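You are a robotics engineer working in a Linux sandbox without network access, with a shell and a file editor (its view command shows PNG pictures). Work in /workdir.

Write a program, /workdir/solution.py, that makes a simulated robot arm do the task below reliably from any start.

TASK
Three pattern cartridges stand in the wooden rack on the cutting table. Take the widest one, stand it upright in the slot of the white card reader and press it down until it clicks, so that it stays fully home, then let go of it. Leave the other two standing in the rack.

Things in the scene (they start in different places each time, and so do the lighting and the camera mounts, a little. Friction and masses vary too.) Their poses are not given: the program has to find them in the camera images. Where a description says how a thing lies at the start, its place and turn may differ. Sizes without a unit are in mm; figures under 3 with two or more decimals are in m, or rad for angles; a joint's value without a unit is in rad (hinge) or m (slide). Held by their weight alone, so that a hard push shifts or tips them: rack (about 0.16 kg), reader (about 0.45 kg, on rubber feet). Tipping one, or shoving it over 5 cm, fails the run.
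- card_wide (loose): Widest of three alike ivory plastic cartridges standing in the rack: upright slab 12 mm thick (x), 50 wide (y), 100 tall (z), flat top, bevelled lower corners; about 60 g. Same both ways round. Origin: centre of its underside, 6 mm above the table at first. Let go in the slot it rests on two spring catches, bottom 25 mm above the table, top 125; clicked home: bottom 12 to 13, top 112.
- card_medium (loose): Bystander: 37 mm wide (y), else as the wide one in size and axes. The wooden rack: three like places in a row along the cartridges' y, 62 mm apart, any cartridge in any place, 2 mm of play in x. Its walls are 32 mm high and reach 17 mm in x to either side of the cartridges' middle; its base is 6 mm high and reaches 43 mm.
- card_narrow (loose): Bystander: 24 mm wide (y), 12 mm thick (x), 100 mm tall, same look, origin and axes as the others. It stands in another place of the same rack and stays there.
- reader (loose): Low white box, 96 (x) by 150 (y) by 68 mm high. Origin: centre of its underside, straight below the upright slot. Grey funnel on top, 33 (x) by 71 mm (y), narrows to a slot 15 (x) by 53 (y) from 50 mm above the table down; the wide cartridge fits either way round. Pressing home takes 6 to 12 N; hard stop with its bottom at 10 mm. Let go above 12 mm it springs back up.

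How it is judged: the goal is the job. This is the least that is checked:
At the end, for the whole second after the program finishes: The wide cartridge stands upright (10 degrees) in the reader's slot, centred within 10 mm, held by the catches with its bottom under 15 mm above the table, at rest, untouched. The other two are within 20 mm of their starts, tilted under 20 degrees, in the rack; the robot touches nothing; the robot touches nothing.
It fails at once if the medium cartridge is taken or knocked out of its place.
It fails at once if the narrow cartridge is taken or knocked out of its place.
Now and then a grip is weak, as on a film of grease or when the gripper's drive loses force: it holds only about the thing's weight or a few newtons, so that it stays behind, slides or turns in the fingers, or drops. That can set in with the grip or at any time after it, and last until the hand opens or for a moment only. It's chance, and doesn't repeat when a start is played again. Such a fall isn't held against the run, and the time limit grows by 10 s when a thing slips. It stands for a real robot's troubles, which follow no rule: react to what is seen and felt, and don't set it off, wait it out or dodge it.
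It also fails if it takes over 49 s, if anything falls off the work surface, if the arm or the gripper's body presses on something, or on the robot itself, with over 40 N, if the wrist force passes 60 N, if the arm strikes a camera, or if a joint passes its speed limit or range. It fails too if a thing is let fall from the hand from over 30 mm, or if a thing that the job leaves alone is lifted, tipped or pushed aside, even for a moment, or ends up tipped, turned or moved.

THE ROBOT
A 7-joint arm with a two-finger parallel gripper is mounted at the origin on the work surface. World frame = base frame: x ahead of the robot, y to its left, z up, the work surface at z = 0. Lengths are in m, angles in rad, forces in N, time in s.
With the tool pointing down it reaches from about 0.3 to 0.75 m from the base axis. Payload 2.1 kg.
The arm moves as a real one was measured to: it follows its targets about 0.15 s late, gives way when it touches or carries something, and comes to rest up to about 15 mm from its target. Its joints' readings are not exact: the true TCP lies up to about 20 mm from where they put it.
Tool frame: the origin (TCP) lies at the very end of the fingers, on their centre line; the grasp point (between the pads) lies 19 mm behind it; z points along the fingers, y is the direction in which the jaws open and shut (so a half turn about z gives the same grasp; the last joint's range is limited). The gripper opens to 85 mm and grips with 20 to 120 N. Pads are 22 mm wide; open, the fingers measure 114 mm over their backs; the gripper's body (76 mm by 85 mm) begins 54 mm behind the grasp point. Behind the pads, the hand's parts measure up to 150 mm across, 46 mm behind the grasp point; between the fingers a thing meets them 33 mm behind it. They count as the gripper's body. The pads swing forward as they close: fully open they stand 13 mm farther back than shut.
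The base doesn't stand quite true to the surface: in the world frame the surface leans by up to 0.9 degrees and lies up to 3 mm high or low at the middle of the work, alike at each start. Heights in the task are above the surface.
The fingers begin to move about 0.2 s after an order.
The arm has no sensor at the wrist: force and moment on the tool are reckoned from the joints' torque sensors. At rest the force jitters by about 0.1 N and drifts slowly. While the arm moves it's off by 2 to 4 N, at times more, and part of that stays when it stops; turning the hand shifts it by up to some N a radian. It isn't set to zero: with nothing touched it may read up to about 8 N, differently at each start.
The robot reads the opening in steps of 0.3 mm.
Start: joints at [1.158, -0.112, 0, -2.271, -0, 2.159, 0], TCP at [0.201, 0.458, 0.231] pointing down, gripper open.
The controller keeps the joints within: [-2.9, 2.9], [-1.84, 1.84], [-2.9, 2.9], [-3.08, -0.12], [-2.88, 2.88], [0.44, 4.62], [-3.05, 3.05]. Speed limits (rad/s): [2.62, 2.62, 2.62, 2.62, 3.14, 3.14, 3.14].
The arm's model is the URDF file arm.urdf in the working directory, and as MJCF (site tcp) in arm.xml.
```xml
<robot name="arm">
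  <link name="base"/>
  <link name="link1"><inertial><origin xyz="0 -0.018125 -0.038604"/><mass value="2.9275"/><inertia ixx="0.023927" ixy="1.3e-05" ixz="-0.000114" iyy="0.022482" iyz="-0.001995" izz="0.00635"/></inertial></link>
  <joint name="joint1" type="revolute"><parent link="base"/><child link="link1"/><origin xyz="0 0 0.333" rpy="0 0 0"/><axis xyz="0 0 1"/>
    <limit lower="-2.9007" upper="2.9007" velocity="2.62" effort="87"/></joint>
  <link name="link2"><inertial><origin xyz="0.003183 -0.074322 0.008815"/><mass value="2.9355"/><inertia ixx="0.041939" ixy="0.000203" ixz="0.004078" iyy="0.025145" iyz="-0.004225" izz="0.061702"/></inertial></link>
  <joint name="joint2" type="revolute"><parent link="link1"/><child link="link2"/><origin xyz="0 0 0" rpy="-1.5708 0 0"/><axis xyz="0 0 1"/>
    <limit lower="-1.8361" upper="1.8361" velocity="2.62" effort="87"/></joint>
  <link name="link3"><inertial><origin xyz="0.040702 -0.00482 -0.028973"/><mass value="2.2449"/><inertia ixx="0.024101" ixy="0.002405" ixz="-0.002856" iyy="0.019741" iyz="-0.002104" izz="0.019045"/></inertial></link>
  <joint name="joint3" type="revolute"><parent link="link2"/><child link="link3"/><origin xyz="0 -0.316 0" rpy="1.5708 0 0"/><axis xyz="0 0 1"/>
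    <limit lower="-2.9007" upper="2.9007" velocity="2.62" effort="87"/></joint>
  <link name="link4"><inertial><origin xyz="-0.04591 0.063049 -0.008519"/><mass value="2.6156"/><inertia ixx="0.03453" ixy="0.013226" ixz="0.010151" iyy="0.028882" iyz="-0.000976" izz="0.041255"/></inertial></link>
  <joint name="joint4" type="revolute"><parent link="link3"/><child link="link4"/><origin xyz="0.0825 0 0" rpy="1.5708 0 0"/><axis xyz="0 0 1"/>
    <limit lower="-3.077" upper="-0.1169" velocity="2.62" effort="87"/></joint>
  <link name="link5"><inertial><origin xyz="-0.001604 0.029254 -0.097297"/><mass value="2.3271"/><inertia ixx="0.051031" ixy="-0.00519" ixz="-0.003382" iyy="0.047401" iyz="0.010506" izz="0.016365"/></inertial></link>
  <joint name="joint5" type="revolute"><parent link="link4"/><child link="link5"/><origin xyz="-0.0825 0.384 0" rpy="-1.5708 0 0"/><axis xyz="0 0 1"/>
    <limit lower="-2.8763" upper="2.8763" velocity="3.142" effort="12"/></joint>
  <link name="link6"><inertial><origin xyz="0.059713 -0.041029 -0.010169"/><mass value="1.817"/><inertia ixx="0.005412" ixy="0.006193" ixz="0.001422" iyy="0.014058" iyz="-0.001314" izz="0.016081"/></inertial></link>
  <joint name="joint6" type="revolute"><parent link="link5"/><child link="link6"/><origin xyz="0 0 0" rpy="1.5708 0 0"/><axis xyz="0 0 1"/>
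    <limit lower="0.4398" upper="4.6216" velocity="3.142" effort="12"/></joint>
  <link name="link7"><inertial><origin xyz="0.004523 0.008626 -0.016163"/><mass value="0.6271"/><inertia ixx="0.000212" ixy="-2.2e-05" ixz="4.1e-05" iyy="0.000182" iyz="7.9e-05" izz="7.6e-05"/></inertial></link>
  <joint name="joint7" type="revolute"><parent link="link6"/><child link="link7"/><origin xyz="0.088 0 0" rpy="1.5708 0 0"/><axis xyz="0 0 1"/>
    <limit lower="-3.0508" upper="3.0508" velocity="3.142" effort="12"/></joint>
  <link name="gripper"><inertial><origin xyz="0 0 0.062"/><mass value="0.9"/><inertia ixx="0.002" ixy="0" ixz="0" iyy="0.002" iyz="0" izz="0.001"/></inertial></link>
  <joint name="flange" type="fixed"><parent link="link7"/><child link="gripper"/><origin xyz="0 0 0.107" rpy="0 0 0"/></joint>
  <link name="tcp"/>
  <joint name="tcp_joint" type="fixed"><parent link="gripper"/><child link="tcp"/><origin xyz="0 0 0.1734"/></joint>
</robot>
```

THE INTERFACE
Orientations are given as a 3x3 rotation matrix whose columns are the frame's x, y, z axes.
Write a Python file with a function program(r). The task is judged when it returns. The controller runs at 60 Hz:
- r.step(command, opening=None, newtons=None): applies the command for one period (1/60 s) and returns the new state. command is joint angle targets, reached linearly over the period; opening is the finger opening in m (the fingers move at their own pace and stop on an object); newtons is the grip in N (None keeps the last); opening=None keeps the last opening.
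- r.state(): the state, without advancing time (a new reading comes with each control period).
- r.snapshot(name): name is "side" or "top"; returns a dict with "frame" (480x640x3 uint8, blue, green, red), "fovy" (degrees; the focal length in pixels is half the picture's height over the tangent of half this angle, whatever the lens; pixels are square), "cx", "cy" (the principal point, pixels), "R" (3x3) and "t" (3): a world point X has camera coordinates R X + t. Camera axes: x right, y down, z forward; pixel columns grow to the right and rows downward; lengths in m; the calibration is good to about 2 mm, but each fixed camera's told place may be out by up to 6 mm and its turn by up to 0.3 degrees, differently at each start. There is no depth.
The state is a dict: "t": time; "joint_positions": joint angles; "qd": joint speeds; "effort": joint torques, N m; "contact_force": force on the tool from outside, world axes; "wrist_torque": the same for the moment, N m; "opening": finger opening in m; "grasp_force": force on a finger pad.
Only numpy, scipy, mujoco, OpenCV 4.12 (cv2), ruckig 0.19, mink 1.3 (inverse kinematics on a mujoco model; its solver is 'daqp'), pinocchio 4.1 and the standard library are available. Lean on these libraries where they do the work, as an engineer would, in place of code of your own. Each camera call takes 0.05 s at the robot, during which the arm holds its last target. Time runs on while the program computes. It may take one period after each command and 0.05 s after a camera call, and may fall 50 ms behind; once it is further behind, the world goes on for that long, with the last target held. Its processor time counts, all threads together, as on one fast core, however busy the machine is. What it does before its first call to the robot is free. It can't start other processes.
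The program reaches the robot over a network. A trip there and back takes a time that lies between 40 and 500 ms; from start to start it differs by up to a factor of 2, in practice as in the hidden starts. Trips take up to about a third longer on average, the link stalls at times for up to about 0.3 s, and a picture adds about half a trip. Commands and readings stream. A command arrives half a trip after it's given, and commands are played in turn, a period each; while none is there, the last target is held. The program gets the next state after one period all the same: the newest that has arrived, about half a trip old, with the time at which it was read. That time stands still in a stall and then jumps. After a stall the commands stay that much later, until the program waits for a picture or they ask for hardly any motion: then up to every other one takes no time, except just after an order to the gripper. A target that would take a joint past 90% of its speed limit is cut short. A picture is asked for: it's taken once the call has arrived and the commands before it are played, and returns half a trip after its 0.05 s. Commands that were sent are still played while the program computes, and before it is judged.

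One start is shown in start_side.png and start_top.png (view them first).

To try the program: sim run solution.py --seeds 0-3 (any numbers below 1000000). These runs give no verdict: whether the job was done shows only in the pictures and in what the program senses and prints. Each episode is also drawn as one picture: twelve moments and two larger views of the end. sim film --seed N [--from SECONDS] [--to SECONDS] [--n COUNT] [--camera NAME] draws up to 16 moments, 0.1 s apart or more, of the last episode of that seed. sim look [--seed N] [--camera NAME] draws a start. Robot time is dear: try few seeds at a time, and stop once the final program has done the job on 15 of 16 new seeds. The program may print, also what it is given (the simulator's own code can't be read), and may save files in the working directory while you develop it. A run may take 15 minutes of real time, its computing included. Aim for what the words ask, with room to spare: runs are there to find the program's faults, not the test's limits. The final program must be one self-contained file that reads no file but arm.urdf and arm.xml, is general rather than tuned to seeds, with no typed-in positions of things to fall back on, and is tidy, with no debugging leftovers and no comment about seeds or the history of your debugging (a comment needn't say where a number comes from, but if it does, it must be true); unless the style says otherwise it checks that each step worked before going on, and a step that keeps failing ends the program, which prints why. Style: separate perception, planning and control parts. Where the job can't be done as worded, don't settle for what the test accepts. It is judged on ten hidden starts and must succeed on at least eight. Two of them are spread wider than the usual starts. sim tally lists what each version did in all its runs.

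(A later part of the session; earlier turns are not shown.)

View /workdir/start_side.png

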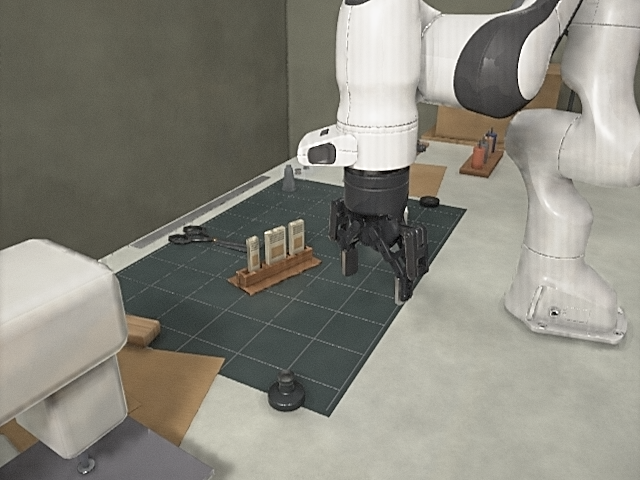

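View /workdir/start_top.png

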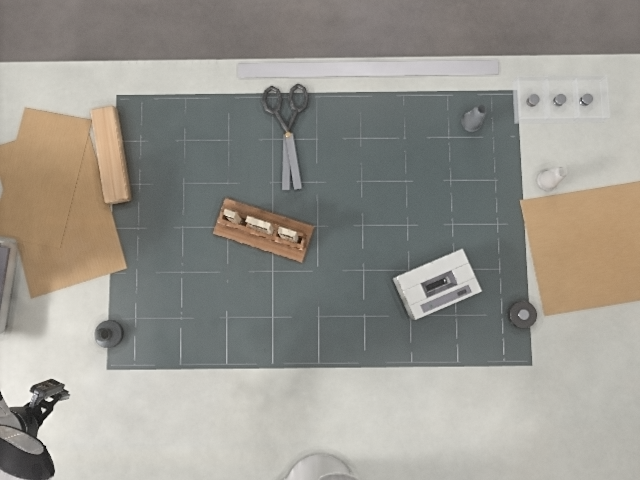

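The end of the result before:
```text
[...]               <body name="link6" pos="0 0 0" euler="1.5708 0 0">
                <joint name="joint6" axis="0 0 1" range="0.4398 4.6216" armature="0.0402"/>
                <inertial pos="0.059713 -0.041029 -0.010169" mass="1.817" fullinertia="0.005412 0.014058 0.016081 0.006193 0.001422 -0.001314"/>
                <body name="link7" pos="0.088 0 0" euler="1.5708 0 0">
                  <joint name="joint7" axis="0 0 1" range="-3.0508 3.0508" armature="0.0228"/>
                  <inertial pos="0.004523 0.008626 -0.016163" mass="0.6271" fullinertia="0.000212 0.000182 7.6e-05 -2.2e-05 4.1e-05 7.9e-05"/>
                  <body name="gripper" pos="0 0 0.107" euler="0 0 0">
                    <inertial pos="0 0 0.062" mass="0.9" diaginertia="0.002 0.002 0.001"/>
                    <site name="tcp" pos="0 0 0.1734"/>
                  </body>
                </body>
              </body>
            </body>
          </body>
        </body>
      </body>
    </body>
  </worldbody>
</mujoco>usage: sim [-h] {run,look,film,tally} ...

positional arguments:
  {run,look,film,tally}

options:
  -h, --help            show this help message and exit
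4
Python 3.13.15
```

```bash
cd /workdir; sim run --help; sim look --help; sim film --help; sim tally; for s in 1 2 3; do sim look --seed $s; done; ls pics
```

```text
usage: sim run [-h] [--seeds SEEDS] [--film] program

positional arguments:
  program

options:
  -h, --help     show this help message and exit
  --seeds SEEDS
  --film
usage: sim look [-h] [--seed SEED] [--camera CAMERA]

options:
  -h, --help       show this help message and exit
  --seed SEED
  --camera CAMERA
usage: sim film [-h] [--seed SEED] [--from START] [--to STOP] [--n N]
                [--camera CAMERA]

options:
  -h, --help       show this help message and exit
  --seed SEED
  --from START
  --to STOP
  --n N
  --camera CAMERA
no runs yet
picture: /workdir/pics/look_1.png
picture: /workdir/pics/look_2.png
picture: /workdir/pics/look_3.png
look_1.png
look_2.png
look_3.png
```

View /workdir/pics/look_1.png

View /workdir/pics/look_2.png

View /workdir/pics/look_3.png

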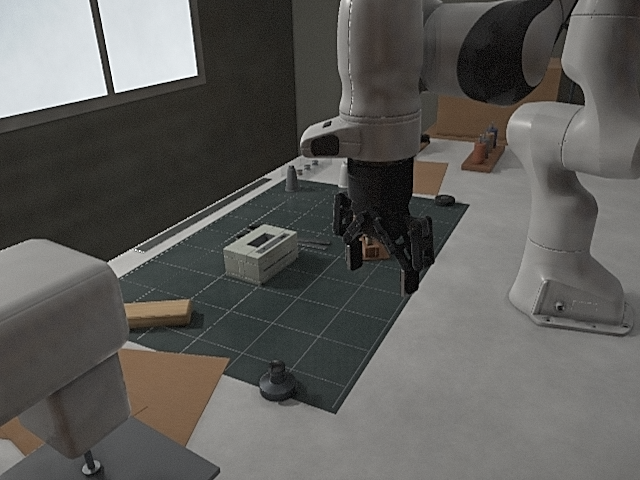

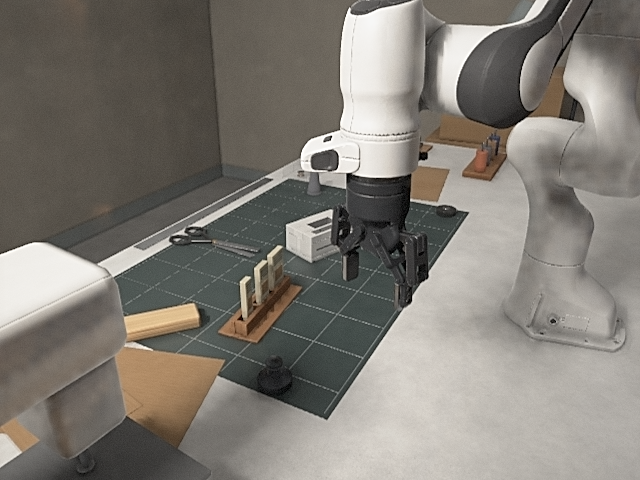

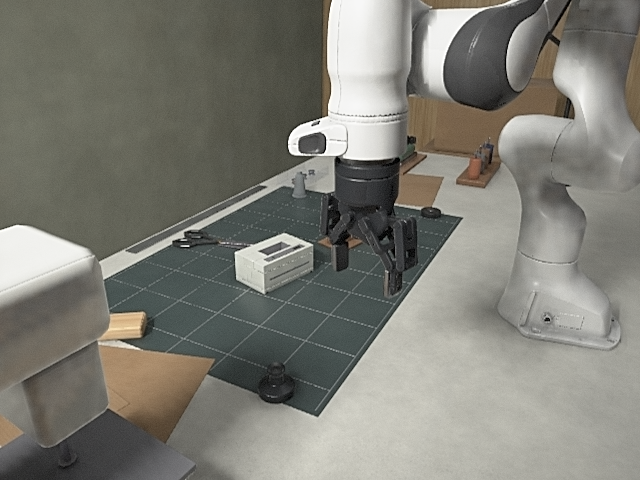

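```bash
cd /workdir; mkdir -p looks; time (for s in $(seq 0 15); do sim look --seed $s --camera top >/dev/null; ls pics | tail -1 >/dev/null; cp $(ls -t pics/*.png | head -1) looks/top_$s.png; done); ls pics
python -c "
import cv2,numpy as np
ims=[cv2.imread(f'looks/top_{s}.png')[60:400,80:560] for s in range(16)]
cv2.imwrite('m.png',np.vstack([np.hstack(ims[i*4:i*4+4]) for i in range(4)]))"
```

View /workdir/m.png

```text
look_1.png
look_10.png
look_11.png
look_12.png
look_13.png
look_14.png
look_15.png
look_16.png
look_17.png
look_18.png
look_19.png
look_2.png
look_3.png
look_4.png
look_5.png
look_6.png
look_7.png
look_8.png
look_9.png

real	0m46.038s
user	0m0.736s
sys	0m0.184s
```

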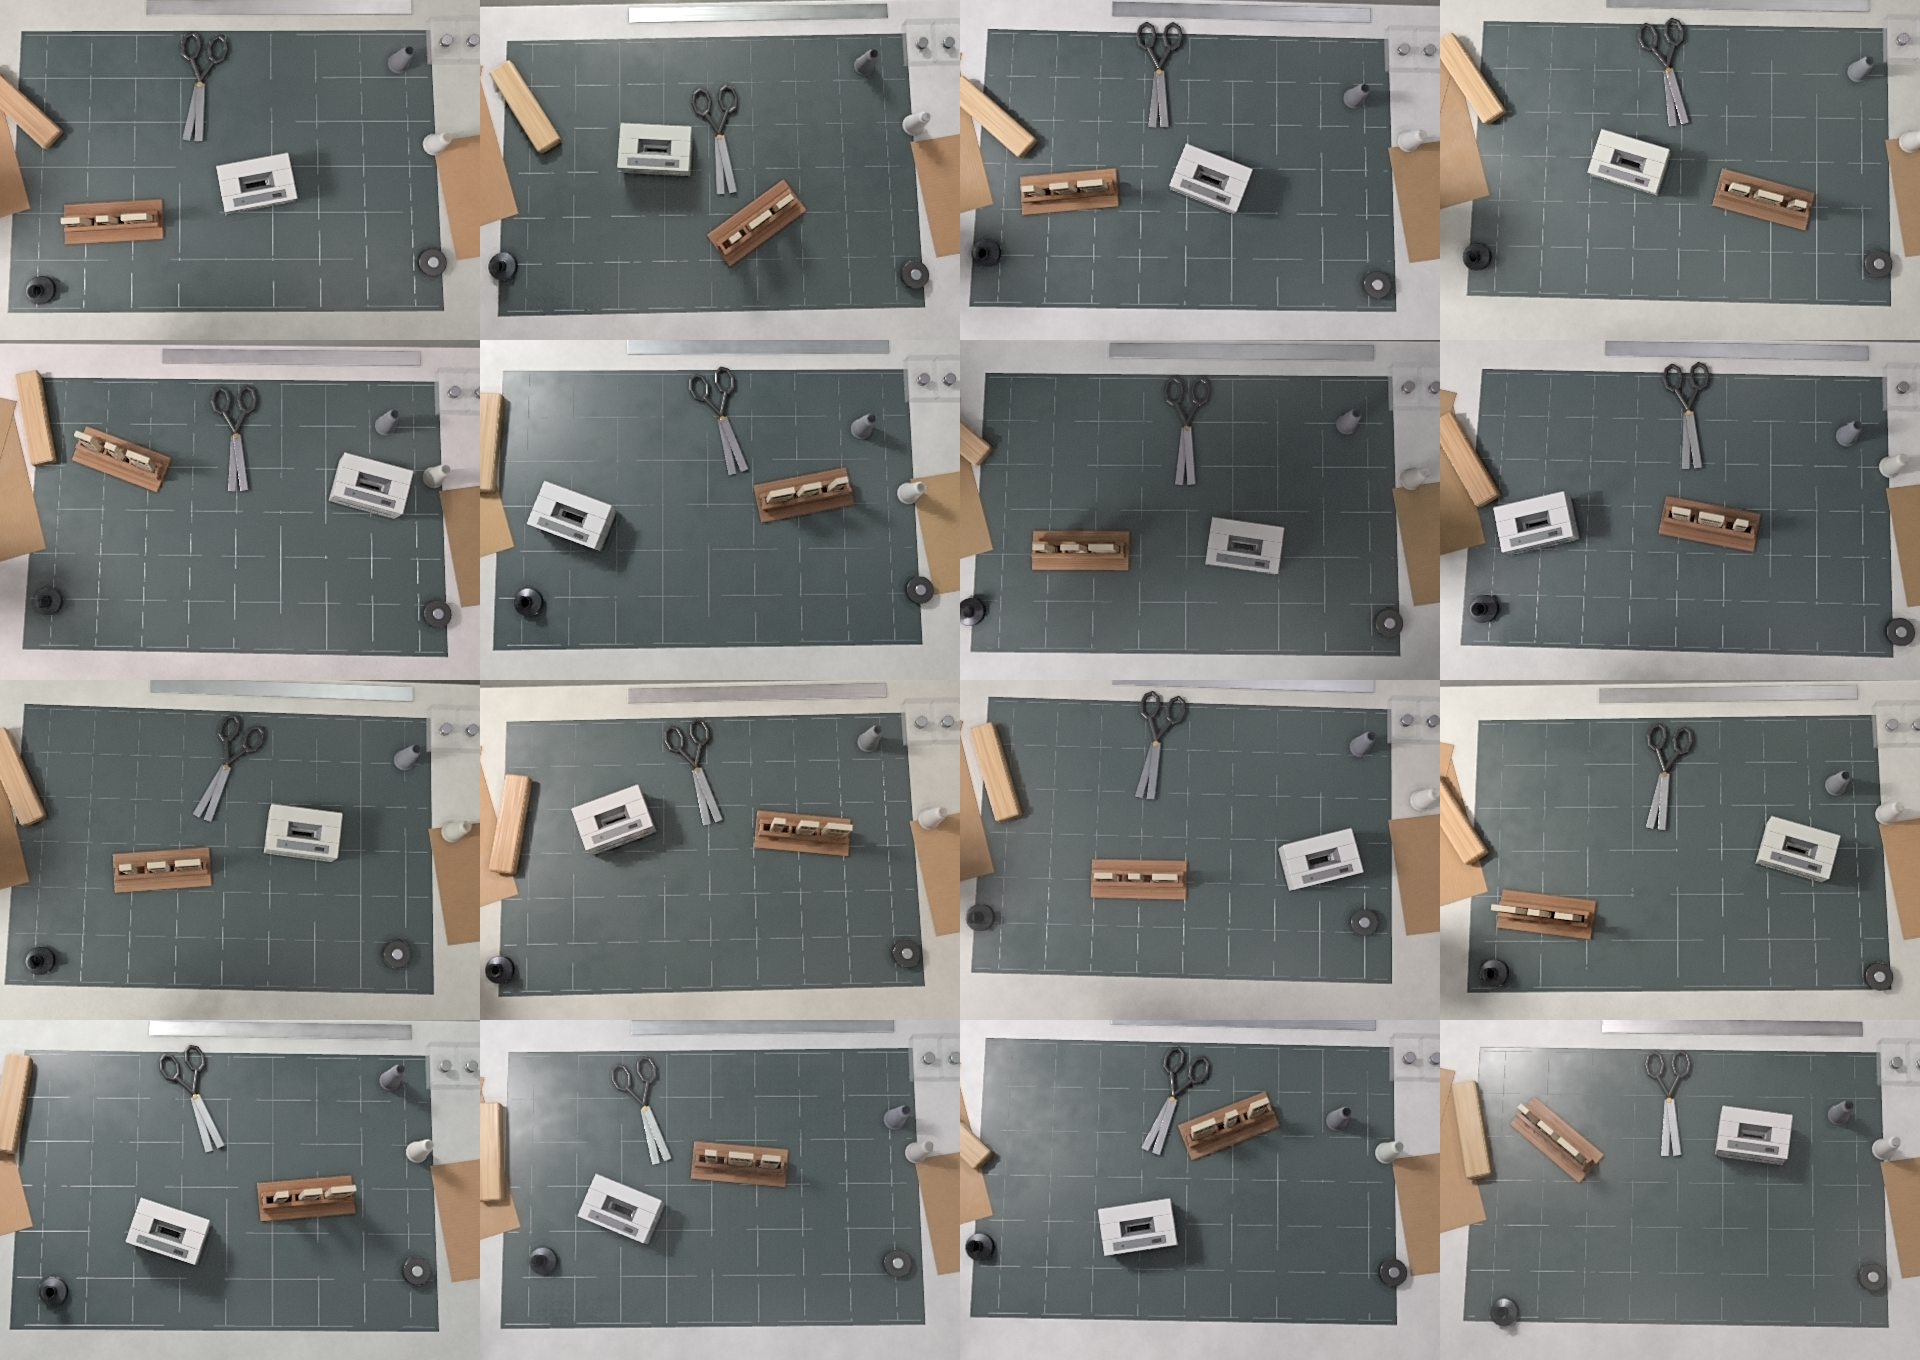

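```bash
cd /workdir; mkdir -p data; cat > probe0.py <<'E'
import numpy as np, pickle, time, os
def program(r):
    s=r.state(); print(s)
    out={}
    for n in ("top","side"):
        out[n]=r.snapshot(n); print(n,r.state()["t"],{k:v for k,v in out[n].items() if k!="frame"}, -np.array(out[n]["R"]).T@out[n]["t"])
    k=len(os.listdir("data"))
    pickle.dump(out,open(f"data/p0_{k}.pkl","wb"))
E
time sim run probe0.py --seeds 0-1; ls data
```

```text
seed 0: ran (1.53 s)
  peaks (forces smoothed over 0.04 s; joint_speed as a share of its limit): {'wrist_N': 0.05, 'joint_speed': 0.0}
  printed:
    {'t': 0.0, 'joint_positions': array([ 1.15799762e+00, -1.08404362e-01,  4.87426874e-05, -2.27020337e+00,
            3.39129631e-08,  2.15931010e+00,  4.16174723e-06]), 'qd': array([-0.00207153, -0.00105137, -0.0019683 , -0.00027206,  0.0007032 ,
            0.0036194 ,  0.00016084]), 'effort': array([  0.62424854, -28.93085945,   0.48033373,  23.80447152,
             0.90825488,   1.98624996,  -0.20764951]), 'contact_force': array([ 2.06215927,  2.49398092, -4.08367806]), 'wrist_torque': array([ 0.31176524, -0.52488022, -0.16450237]), 'grasp_force': 0.0, 'opening': 0.08544900000000001}
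    top 0.1 {'fovy': 47.66443954420133, 'cx': 319.7489815382937, 'cy': 245.26967747440958, 'R': array([[-0.00730646, -0.99988015,  0.01364897],
           [-0.99276211,  0.00561683, -0.11996604],
           [ 0.119875  , -0.01442671, -0.99268417]]), 't': array([-0.02530338,  0.51951851,  1.11740225])} [ 0.38162482 -0.01209796  1.17189747]
    side 0.2083 {'fovy': 50.02681164567205, 'cx': 319.74917645384244, 'cy': 235.0422058934883, 'R': array([[-0.88209708, -0.47039607,  0.0251454 ],
           [-0.2143177 ,  0.35321301, -0.91066377],
           [ 0.41949097, -0.80868295, -0.41238236]]), 't': array([0.44470641, 0.15174497, 1.01262185])} [1.01369627e-05 9.74479876e-01 5.44593722e-01]
seed 1: ran (1.54 s)
  peaks (forces smoothed over 0.04 s; joint_speed as a share of its limit): {'wrist_N': 0.05, 'joint_speed': 0.0}
  printed:
    {'t': 0.0, 'joint_positions': array([ 1.15800035e+00, -1.08401860e-01,  4.49355793e-05, -2.27020609e+00,
            8.05080201e-07,  2.15931732e+00, -1.23412773e-06]), 'qd': array([-0.0017719 , -0.00029043,  0.00194091,  0.00150051,  0.0009604 ,
            0.00206411,  0.00074786]), 'effort': array([  0.86940561, -27.65577961,   0.76597759,  24.70701875,
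             0.63869568,   3.06924414,  -0.22433382]), 'contact_force': array([-0.03458803, -3.42531048, -1.0813003 ]), 'wrist_torque': array([-0.16265129,  0.05026425, -0.17622225]), 'grasp_force': 0.0, 'opening': 0.08544900000000001}
    top 0.0917 {'fovy': 47.66443954420133, 'cx': 319.7489815382937, 'cy': 245.26967747440958, 'R': array([[-0.02001494, -0.99976487,  0.00834311],
           [-0.99144415,  0.01877039, -0.12917498],
           [ 0.128988  , -0.01085715, -0.99158672]]), 't': array([-0.00394236,  0.51519044,  1.13586523])} [ 0.36419065 -0.00127949  1.19289148]
    side 0.2083 {'fovy': 50.02681164567205, 'cx': 319.74917645384244, 'cy': 235.0422058934883, 'R': array([[-0.89188187, -0.45211101, -0.0119314 ],
           [-0.18007642,  0.3791904 , -0.9076272 ],
           [ 0.41487252, -0.80734768, -0.41960757]]), 't': array([0.45346121, 0.13214509, 1.03309862])} [-3.74180703e-04  9.88976436e-01  5.58844902e-01]
2 run
p0_0.pkl
p0_1.pkl

real	0m5.400s
user	0m0.058s
sys	0m0.000s
```

```bash
cd /workdir; python -c "
import cv2,numpy as np,pickle
a=pickle.load(open('data/p0_0.pkl','rb'));b=pickle.load(open('data/p0_1.pkl','rb'))
def z(im,x,y): return cv2.resize(im[y-50:y+50,x-65:x+65],None,fx=5,fy=5,interpolation=cv2.INTER_CUBIC)
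cv2.imwrite('m.png',np.vstack([np.hstack([z(a['top']['frame'],192,280),z(a['top']['frame'],337,243),z(a['side']['frame'],385,260)]),np.hstack([z(b['top']['frame'],357,283),z(b['top']['frame'],255,210),z(b['side']['frame'],262,255)])]))"
```

View /workdir/m.png

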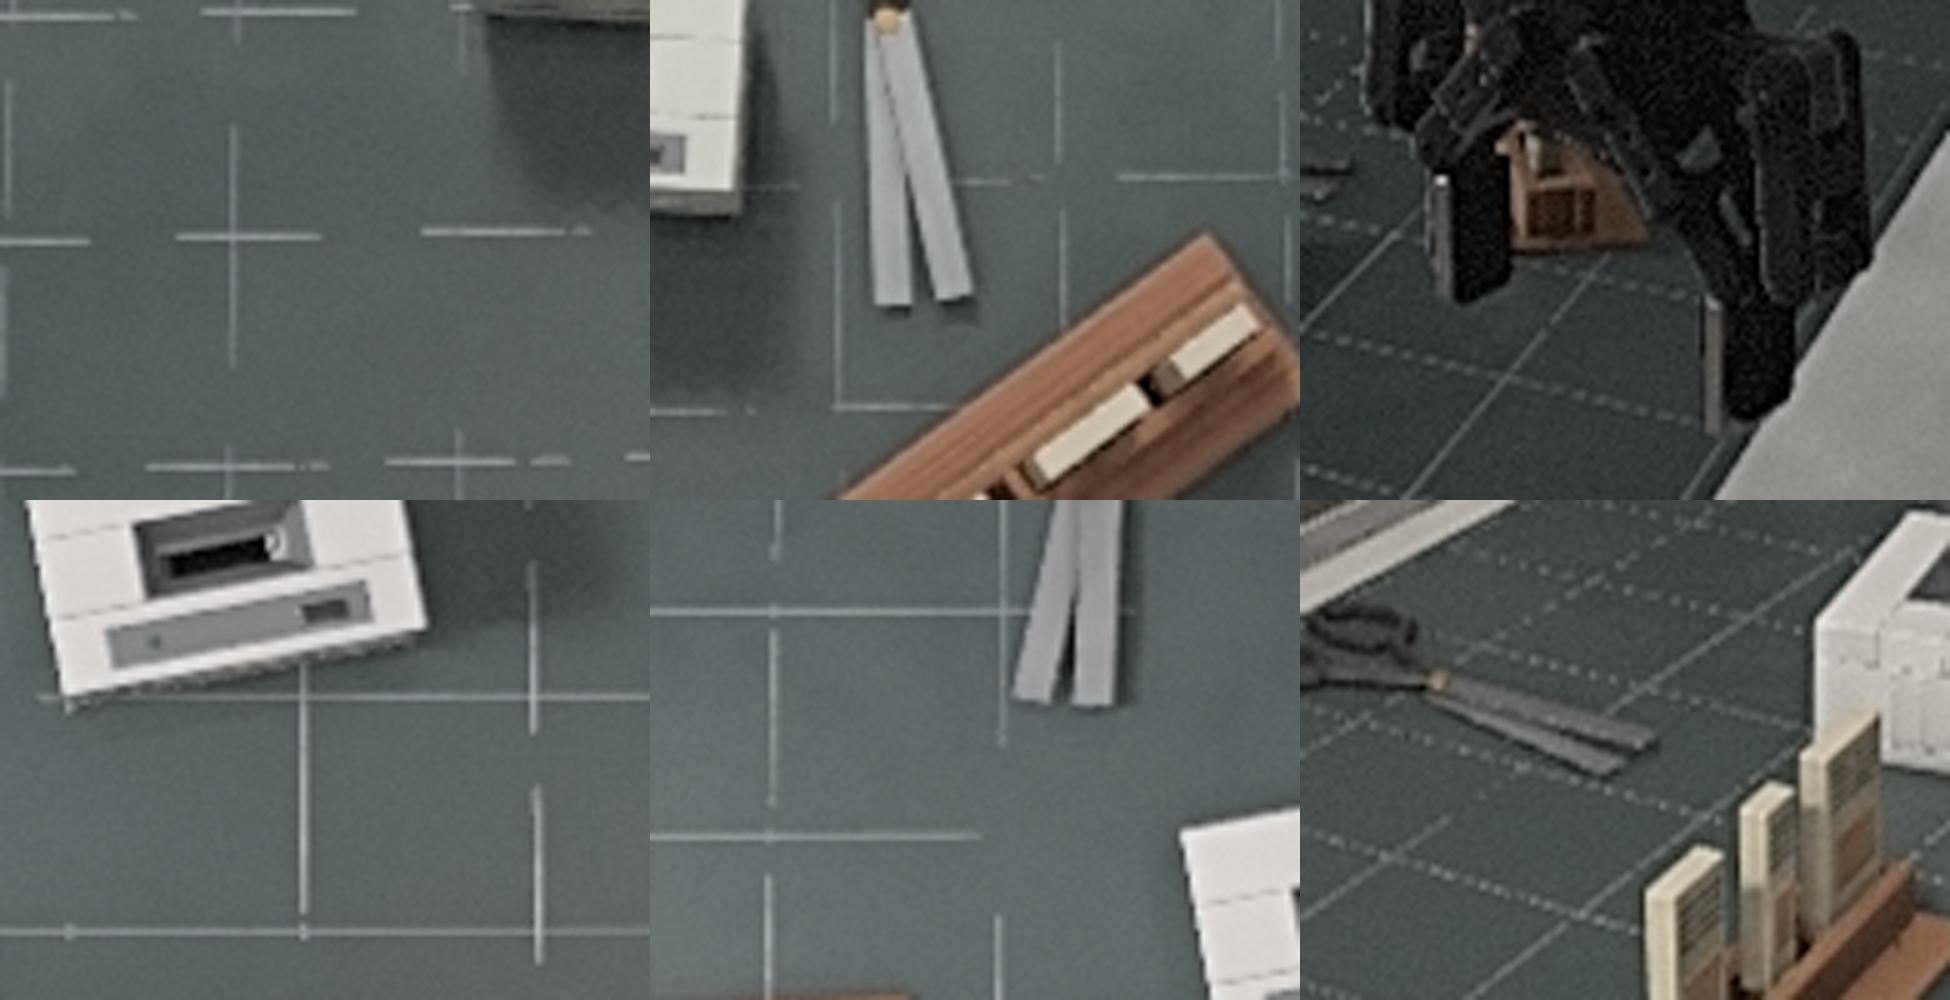

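```bash
cd /workdir; cat > probe1.py <<'E'
import numpy as np, pickle, os, mujoco, mink, ruckig, time
from scipy.spatial.transform import Rotation as Rot
m=mujoco.MjModel.from_xml_path("arm.xml"); cfg=mink.Configuration(m)
task=mink.FrameTask("tcp","site",1.,0.5,lm_damping=1e-3); post=mink.PostureTask(m,cost=np.array([0,0,.01,0,0,0,0])); post.set_target(np.zeros(7))
def fk(q):
    cfg.update(q); T=cfg.get_transform_frame_to_world("tcp","site"); return T.translation(),T.rotation().as_matrix()
def ik(p,R,q):
    cfg.update(q); task.set_target(mink.SE3.from_rotation_and_translation(mink.SO3.from_matrix(R),p))
    for i in range(60):
        cfg.integrate_inplace(0.5*mink.solve_ik(cfg,[task,post],1.,"daqp",damping=1e-6),1.)
    return cfg.q.copy()
def down(yaw,tilt=(0,0,0)):
    y=np.array([np.cos(yaw),np.sin(yaw),0]);z=np.array([0,0,-1.])
    return Rot.from_rotvec(tilt).as_matrix()@np.c_[np.cross(y,z),y,z]
def program(r):
    log=[];shots=[];q=r.state()["joint_positions"].copy(); print(fk(q))
    def step(q,o=None):
        s=r.step(q,o); log.append((q.copy(),s))
    def snap():
        shots.append(dict(top=r.snapshot("top"),side=r.snapshot("side"),s=r.state(),q=q.copy()))
    def move(g,o=None,v=1.2):
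        nonlocal q
        i=ruckig.InputParameter(7);i.current_position=q;i.target_position=g;i.max_velocity=[v]*7;i.max_acceleration=[3]*7;i.max_jerk=[15]*7
        tr=ruckig.Trajectory(7);ruckig.Ruckig(7).calculate(i,tr)
        for t in np.arange(0,tr.duration+0.8,1/60):
            q=np.array(tr.at_time(min(t,tr.duration))[0]);step(q,o)
    snap()
    P=[((.45,.25,.2),0,(0,0,0)),((.45,.25,.2),0,(-.6,0,0)),((.45,.25,.2),0,(0,-.6,0)),((.5,0.1,.2),0,(0,0,0)),((.5,0.1,.2),0,(.6,0,0)),((.5,0.1,.2),0,(0,-.6,0)),
       ((.5,-.2,.2),0,(0,0,0)),((.5,-.2,.2),0,(.6,0,0)),((.5,-.2,.2),0,(0,-.6,0)),((.5,-.2,.2),-1.57,(0,-.6,0)),((.5,-.2,.2),-1.57,(0,0,0)),((.4,-.1,.2),0.5,(0,0,0))]
    for p,yaw,tilt in P:
        move(ik(np.array(p),down(yaw,tilt),q)); snap()
        print(np.round(q,2),np.round(fk(r.state()["joint_positions"])[0]-p,4),np.round(r.state()["contact_force"],1))
    pickle.dump((log,shots),open("data/p1.pkl","wb"))
E
python -c "
from probe1 import *
q=np.array([1.158, -0.112, 0, -2.271, -0, 2.159, 0]);print(fk(q))
for y in (0,np.pi-.01): print(ik(np.array([.45,.25,.2]),down(y),q))"
```

```text
(array([0.20054471, 0.45791694, 0.23140665]), array([[ 4.01171584e-01,  9.16002926e-01, -6.68717098e-06],
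       [ 9.16002926e-01, -4.01171584e-01,  2.92870566e-06],
       [-1.92899116e-14, -7.30038167e-06, -1.00000000e+00]]))
[ 5.07093851e-01 -2.94878788e-02 -2.04009054e-18 -2.26207203e+00
 -9.30813385e-06  2.23258415e+00 -1.06369654e+00]
[ 5.07093851e-01 -2.94878788e-02 -1.00735522e-17 -2.26207203e+00
 -9.30826598e-06  2.23258415e+00  2.08789611e+00]
```

```bash
cd /workdir; time sim run probe1.py --seeds 0; python -c "
import cv2,numpy as np,pickle
from probe1 import *
log,sh=pickle.load(open('data/p1.pkl','rb'))
T=[]
for s in sh[1:]:
  p,R=fk(s['s']['joint_positions'])
  for n in ('top','side'):
    c=s[n];f=240/np.tan(np.radians(c['fovy']/2));X=c['R']@p+c['t'];u,v=X[:2]/X[2]*f+[c['cx'],c['cy']]
    im=cv2.resize(cv2.getRectSubPix(c['frame'],(160,160),(u,v)),None,fx=2,fy=2,interpolation=cv2.INTER_CUBIC);cv2.circle(im,(160,160),2,(0,0,255),-1);T.append(im)
cv2.imwrite('m.png',np.vstack([np.hstack(T[i*6:i*6+6]) for i in range(4)]))
"
```

View /workdir/m.png

```text
seed 0: ran (32.81 s)
  peaks (forces smoothed over 0.04 s; joint_speed as a share of its limit): {'wrist_N': 2.47, 'joint_speed': 0.39}
  printed:
    (array([0.20054741, 0.45797917, 0.22999686]), array([[ 4.01131996e-01,  9.16019717e-01, -1.00025907e-03],
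           [ 9.16016882e-01, -4.01133243e-01, -2.27906700e-03],
           [-2.48890748e-03, -2.04750092e-06, -9.99996903e-01]]))
    [ 0.51 -0.03 -0.   -2.26 -0.    2.23 -1.06] [-0.0065 -0.0016 -0.0019] [-0.1  2.4 -6.2]
    [ 0.73  0.27 -0.   -1.89 -0.44  1.72 -0.68] [-0.0017  0.0046 -0.0065] [-0.8  2.3 -8. ]
    [ 0.52 -0.22 -0.   -2.65 -1.02  2.8  -0.14] [ 0.0001 -0.0009 -0.0029] [-0.1  4.4 -6.8]
    [ 0.2  -0.04 -0.   -2.28 -0.    2.24 -1.37] [ 0.0013 -0.0016 -0.0035] [-0.4  1.1 -3.9]
    [-0.06 -0.   -0.   -2.3   0.72  2.12 -2.07] [ 0.0018 -0.0034 -0.0043] [ 0.6  1.9 -2. ]
    [ 0.1  -0.24 -0.   -2.74 -0.86  3.07 -0.63] [ 0.0015 -0.0012 -0.0052] [ 0.3  1.6 -7.2]
    [-0.38  0.04 -0.   -2.18 -0.    2.22 -1.95] [ 0.0001 -0.0019 -0.004 ] [-1.6  1.  -5.7]
    [-0.61  0.29 -0.   -1.87  0.49  1.76 -2.37] [-0.0011 -0.0027 -0.0062] [-0.5  2.7 -1.1]
    [-0.35 -0.16 -0.   -2.6   1.    2.91 -2.85] [ 0.0012  0.0035 -0.004 ] [ 0.3  3.2 -6. ]
    [-0.35 -0.16 -0.   -2.6   1.    2.91 -1.28] [ 0.0009  0.0022 -0.0039] [ 5.1 -0.1 -3.1]
    [-0.38  0.04 -0.   -2.18 -0.    2.22 -0.38] [ 0.0032  0.0033 -0.0032] [ 3.8  0.5 -4. ]
    [-0.24 -0.33 -0.   -2.59 -0.    2.25 -2.32] [ 0.0006  0.0019 -0.003 ] [-0.8  0.7 -4.7]
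seed 0 drawn, picture: /workdir/pics/film_3_0.png
1 run

real	1m0.839s
user	0m0.035s
sys	0m0.008s
```

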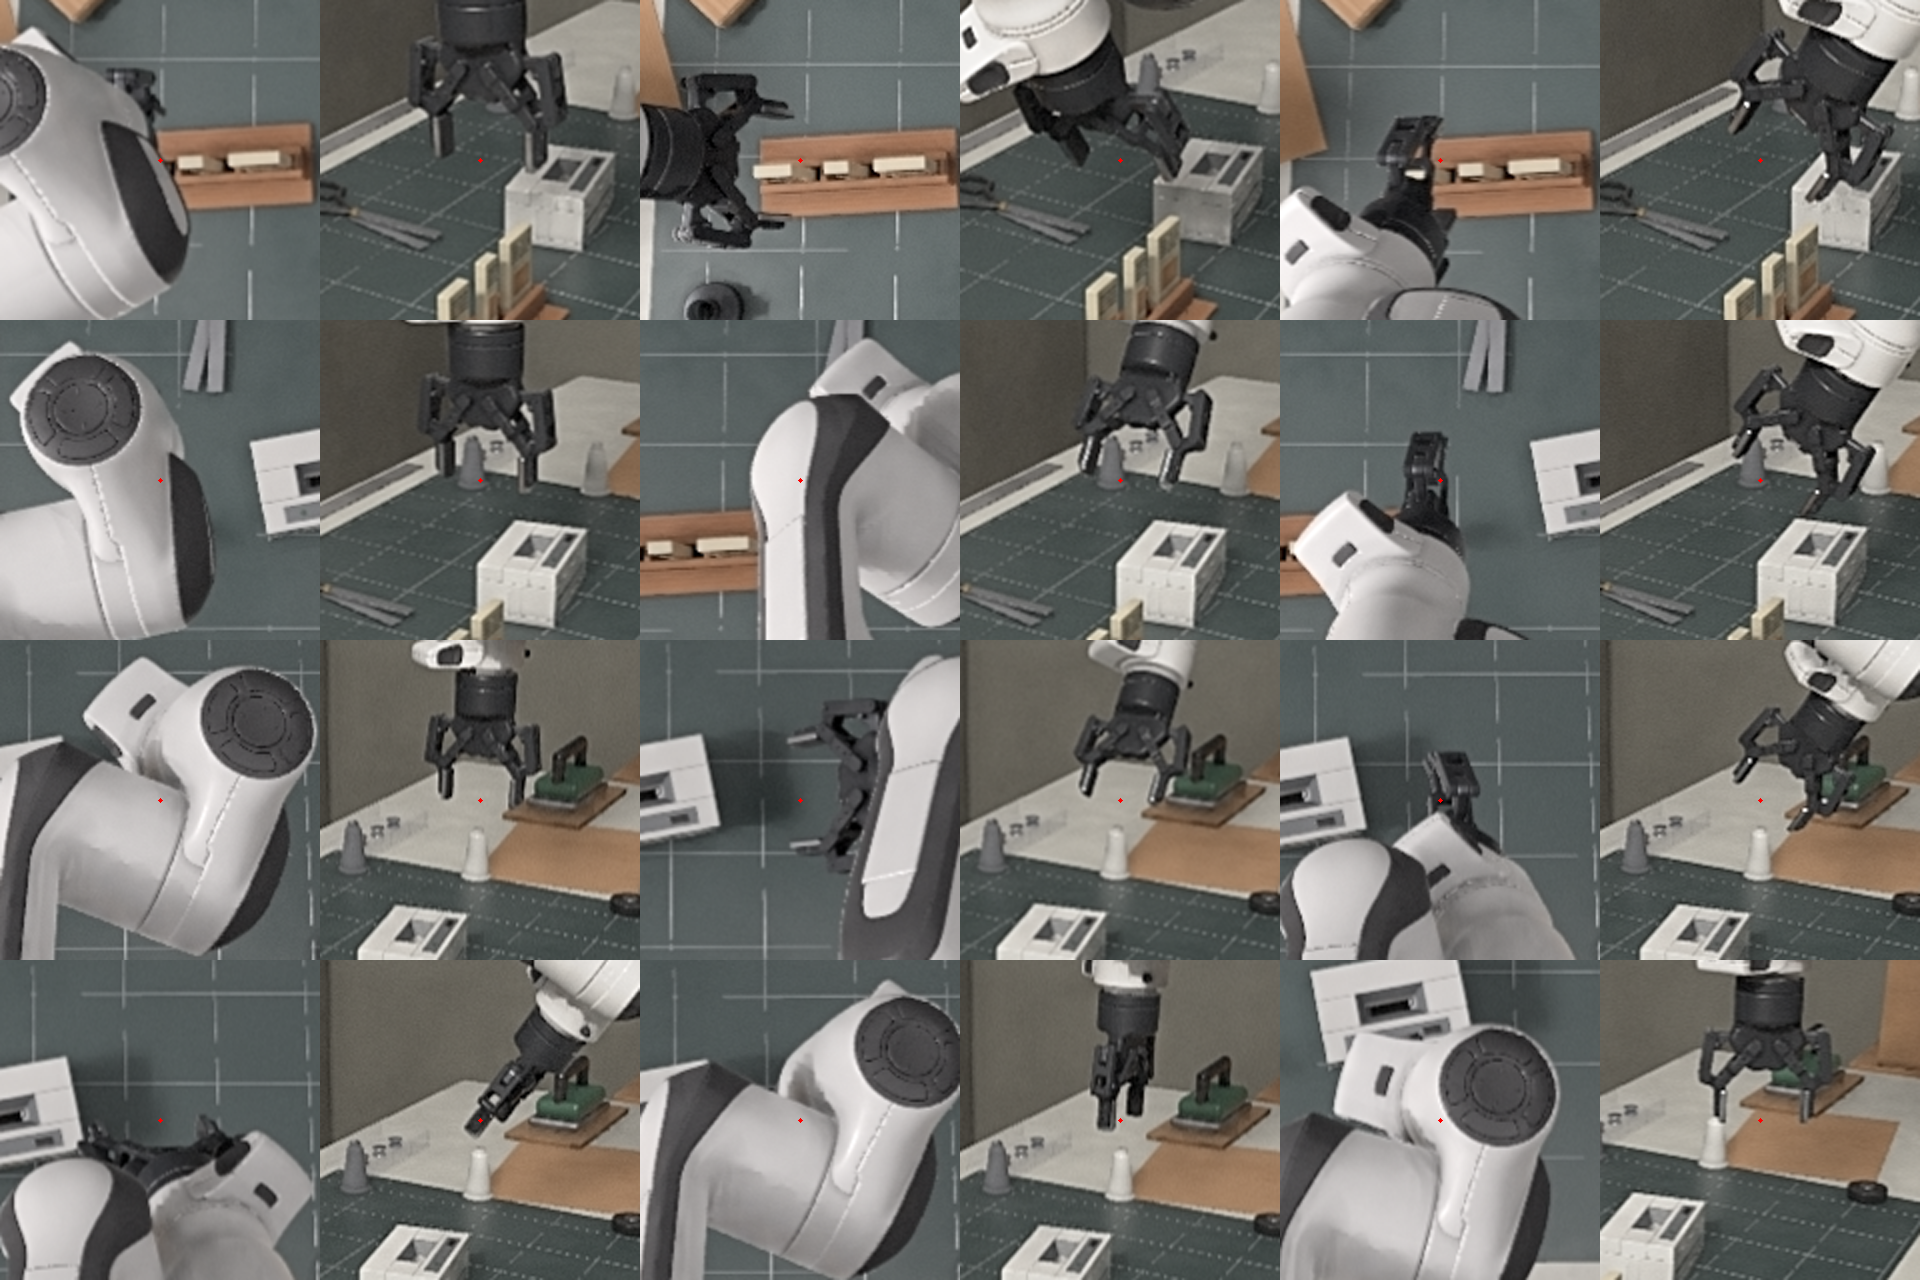

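```bash
cd /workdir; python -c "import matplotlib" ; cat > an1.py <<'E'
import cv2,numpy as np,pickle
from probe1 import *
np.set_printoptions(precision=4,suppress=True,linewidth=200)
log,sh=pickle.load(open('data/p1.pkl','rb'))
for i in range(0,330,8):
    q,s=log[i]; print(i,round(s['t'],3),(s['joint_positions']-q)*1e3,(fk(s['joint_positions'])[0]-fk(q)[0])*1e3,np.round(s['contact_force'],1))
for s in sh: print((s['s']['joint_positions']-s['q'])*1e3)
T=[]
for k,n in [(1,'side'),(2,'top'),(12,'side'),(11,'side'),(8,'top'),(7,'side')]:
    s=sh[k];p,R=fk(s['s']['joint_positions']);p=p-R[:,2]*.06
    c=s[n];f=240/np.tan(np.radians(c['fovy']/2));X=c['R']@p+c['t'];u,v=X[:2]/X[2]*f+[c['cx'],c['cy']]
    im=cv2.resize(cv2.getRectSubPix(c['frame'],(105,105),(u,v)),None,fx=6,fy=6,interpolation=cv2.INTER_CUBIC);T.append((255*(im/255)**.7).astype('uint8'))
cv2.imwrite('m.png',np.vstack([np.hstack(T[i*3:i*3+3]) for i in range(2)]))
E
python an1.py
```

View /workdir/m.png

```text
0 0.225 [ 0.0071 -0.0024 -0.0099 -0.0042  0.0025  0.0035 -0.0028] [ 0.0005 -0.0008 -0.0004] [ 2.   2.4 -4.1]
8 0.358 [ 5.9264 -4.0882 -0.0002 -0.6414  0.0015 -3.9383  5.9247] [-3.0989  0.3244  1.412 ] [ 2.   2.2 -3.9]
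16 0.5 [ 45.9143 -10.7649   0.0059  -1.3877   0.0053 -11.0822  46.6645] [-21.9455   7.3834   3.8018] [ 2.   2.  -4.3]
24 0.625 [116.3196 -15.6502   0.0042  -2.1367   0.0043 -18.2327 139.9321] [-53.8733  22.7844   5.3068] [ 0.   2.8 -3.7]
32 0.717 [175.3785 -19.4426  -0.4248  -2.8897   0.0052 -25.3779 265.8622] [-79.0603  38.6147   6.2776] [-1.8  5.7 -5.7]
40 0.9 [154.8064 -16.5304 -10.4666  -3.6372   0.0055 -27.0664 299.4599] [-63.3962  36.3074   4.3727] [ 0.7  4.6 -4.8]
48 1.025 [154.7126 -16.4362 -15.9062  -4.3866  -0.0008 -26.7757 326.1999] [-58.384   39.6023   4.0404] [ 1.8  4.1 -4.4]
56 1.167 [151.8509 -16.5956 -16.4626  -5.134    0.004  -26.4454 325.2804] [-53.9912  43.0064   3.8436] [-0.8  4.6 -4.1]
64 1.3 [154.5347 -17.7485 -16.5929  -5.8883   0.0121 -26.7684 314.9192] [-51.5788  48.0549   4.091 ] [-1.2  4.7 -4.1]
72 1.433 [150.4351 -18.4234 -16.8915  -6.6326   0.0083 -26.8046 257.8519] [-46.6122  50.1459   4.13  ] [-1.   4.5 -4. ]
80 1.558 [121.5676 -19.1743 -17.2092  -7.3827   0.0103 -27.1334 172.291 ] [-35.8035  40.3525   4.1835] [-1.5  4.7 -4.6]
88 1.7 [ 52.2129 -16.6286 -17.2919  -8.1166   0.0095 -24.5437  71.43  ] [-16.2308  11.3396   2.8104] [-1.1  2.6 -4.3]
96 1.825 [ 12.8772 -10.1966 -17.2942  -8.1313   0.0101 -18.3858  22.7017] [-5.5079 -5.509   0.0582] [ 0.9  2.1 -3.9]
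104 1.967 [  8.7532  -5.2849 -13.3503  -8.132    0.0072 -13.57    14.6552] [-4.8359 -5.2802 -2.0324] [ 0.6  3.7 -4.5]
112 2.1 [  8.7524  -4.8681  -5.7172  -7.9219   0.0058 -13.0347  14.6509] [-6.5317 -1.8308 -2.1065] [-0.4  2.3 -5.7]
120 2.217 [  8.7263  -4.8653  -5.3213  -7.5658   0.0059 -13.0331  14.6549] [-6.4815 -1.5895 -1.9523] [-0.4  2.5 -6.1]
128 2.367 [  8.7266  -4.8654  -5.3215  -7.5172   0.0095 -13.029   14.6513] [-6.4616 -1.5776 -1.9306] [-0.5  2.4 -6.2]
136 2.5 [  8.7286  -4.8666  -5.3168  -7.5176   0.0137 -13.0313  14.655 ] [-6.4641 -1.5744 -1.9304] [-0.3  2.2 -6.2]
144 2.875 [  6.2257  -7.3682  -5.3165 -10.0168   2.508  -10.5323  12.1536] [-6.1234 -2.3805 -1.5268] [-0.   2.2 -6.2]
152 3.008 [-18.6593 -35.1604  -5.3064 -38.9435  31.677   18.6288 -16.8908] [-3.3489 -9.6787  2.5169] [ 0.1  2.3 -6. ]
160 3.133 [ -54.3076  -85.1898   -2.2819 -102.0683  105.7608   98.4633  -84.6944] [ -2.1208 -11.3433   6.3327] [ 0.7 -1.  -5. ]
168 3.267 [ -67.6721 -116.9519    2.1225 -154.765   168.3516  206.8794 -146.0176] [-0.8463  4.7718  3.8857] [-0.2  0.6 -2.9]
176 3.392 [ -68.6882 -127.7361    5.767  -176.5523  191.4515  262.5473 -161.466 ] [-5.1454 19.5537 -4.3391] [-0.4  2.4 -3.9]
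184 3.533 [ -66.6738 -122.6237    6.2359 -170.794   178.2295  236.7572 -154.6687] [-13.9408  16.8286 -12.6847] [-0.6  5.2 -5.9]
192 3.667 [ -67.4672 -107.8422    6.235  -142.4257  134.1627  172.2486 -127.5557] [-13.5877   1.9696 -10.9406] [-2.   4.  -6.3]
200 3.808 [-40.2004 -61.6875   6.2365 -81.1229  66.8198  97.0165 -68.9409] [-7.0143 -0.3684 -6.6566] [-1.2  0.6 -7. ]
208 3.942 [-11.2316 -21.9614   6.236  -38.9222  30.8364  56.4104 -30.758 ] [-5.162   6.2282 -7.6825] [-2.1  2.1 -6.7]
216 4.075 [ -4.9188  -6.1679   5.8458 -23.4139  18.4375  41.4536 -20.9161] [-3.5402  6.5983 -8.637 ] [-1.6  2.8 -6.8]
224 4.208 [ -4.9151  -5.4463   2.6743 -19.2661  16.3253  36.2681 -20.9162] [-1.9221  4.7532 -7.086 ] [-0.8  3.2 -7.4]
232 4.342 [ -4.9138  -5.4425   2.3311 -17.7801  16.3221  34.8658 -20.9157] [-1.6051  4.6874 -6.5082] [-0.6  2.5 -8.1]
240 4.467 [ -4.9169  -5.4435   2.3291 -17.7812  16.3237  34.6231 -20.9113] [-1.647   4.6289 -6.4975] [-0.7  2.5 -8.2]
248 4.6 [ -4.9178  -5.45     2.3323 -17.7806  16.3229  34.5645 -20.9146] [-1.6569  4.6171 -6.4914] [-0.6  2.4 -8. ]
256 4.983 [ -2.4195  -2.9438   2.3319 -15.2857  18.8202  32.0232 -23.4189] [-2.7143  5.9669 -7.0115] [-0.9  2.4 -8.1]
264 5.125 [ 15.6497  24.9117   2.19    13.8832  46.7343   2.8562 -51.5155] [-11.4619  16.7417 -12.3047] [-1.3  2.5 -8.1]
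272 5.258 [ 32.8351  77.8372  -1.1233  88.2918  93.0114 -77.1449 -97.8587] [-18.4592  25.7691 -14.1219] [-2.1  2.9 -7.4]
280 5.383 [  37.3358  123.582    -3.3936  176.4376  122.9317 -204.0056 -131.2691] [-18.6185  18.0428  -4.4199] [-0.6  4.4 -6.5]
288 5.525 [  33.5226  140.8561   -4.1527  213.528   130.5751 -283.0962 -140.6228] [-12.8268   0.6496   0.776 ] [-0.3  1.9 -5.9]
296 5.658 [  35.8717  145.5209   -4.1594  215.966   134.4533 -303.6765 -138.9952] [-4.479  -9.3817 -2.109 ] [-0.2  1.2 -6.1]
304 5.783 [  42.6933  148.3405   -4.1572  217.105   139.629  -315.0447 -138.1249] [  6.1356 -14.7882  -4.4902] [-0.4  1.5 -6.1]
312 5.917 [  47.0684  144.6611   -4.153   210.9274  139.9746 -307.4476 -134.7666] [ 19.4106 -17.0923  -4.9937] [ 0.9 -1.  -6.2]
320 6.058 [  48.6227  136.9421   -4.1528  194.8177  135.0402 -254.5353 -128.0483] [31.3141 -9.035  -3.4357] [ 2.4  1.9 -6. ]
328 6.183 [  52.1985  131.8999   -4.1588  164.7733  126.5281 -184.4979 -120.2252] [30.5724  2.7163 -7.3282] [ 2.5  2.3 -5.4]
[ 0.0036  0.0061 -0.0054 -0.002   0.0016  0.0064 -0.0031]
[  8.7266  -4.8728  -5.317   -7.5184   0.0091 -13.0324  14.6521]
[ -4.9176  -5.4465   2.3319 -17.7794  16.3226  34.5254 -20.9153]
[ 13.7695   9.4444  -4.1558   9.0355  25.5314 -24.9019 -26.9261]
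[  8.3234  -5.1874  -6.254  -21.0723 -18.246   35.1074  23.5579]
[  7.8622   3.9985  -2.7705  -1.1463 -19.3994  20.6928  23.4141]
[ -0.414   16.3124   8.1963  11.015   23.6274 -18.3822 -24.416 ]
[  9.0909  -3.2043  -6.857  -19.5119 -17.9975  32.6072  20.9834]
[  5.5314  -5.1251  -0.6933 -17.5228 -14.6604  30.9674  16.2969]
[-11.8542  10.7092   6.411    9.1719 -22.6756 -26.7101  32.8656]
[-11.8563  10.712    5.1259   9.1699  -9.1601 -24.3421 -19.0378]
[  1.6125  -5.5939  -0.3261 -21.9619  21.7986  38.7065 -29.6144]
[ -3.184   19.5538   2.7579  14.1679  14.0764 -13.3911  12.4914]
Traceback (most recent call last):
  File "<string>", line 1, in <module>
    import matplotlib
ModuleNotFoundError: No module named 'matplotlib'
```

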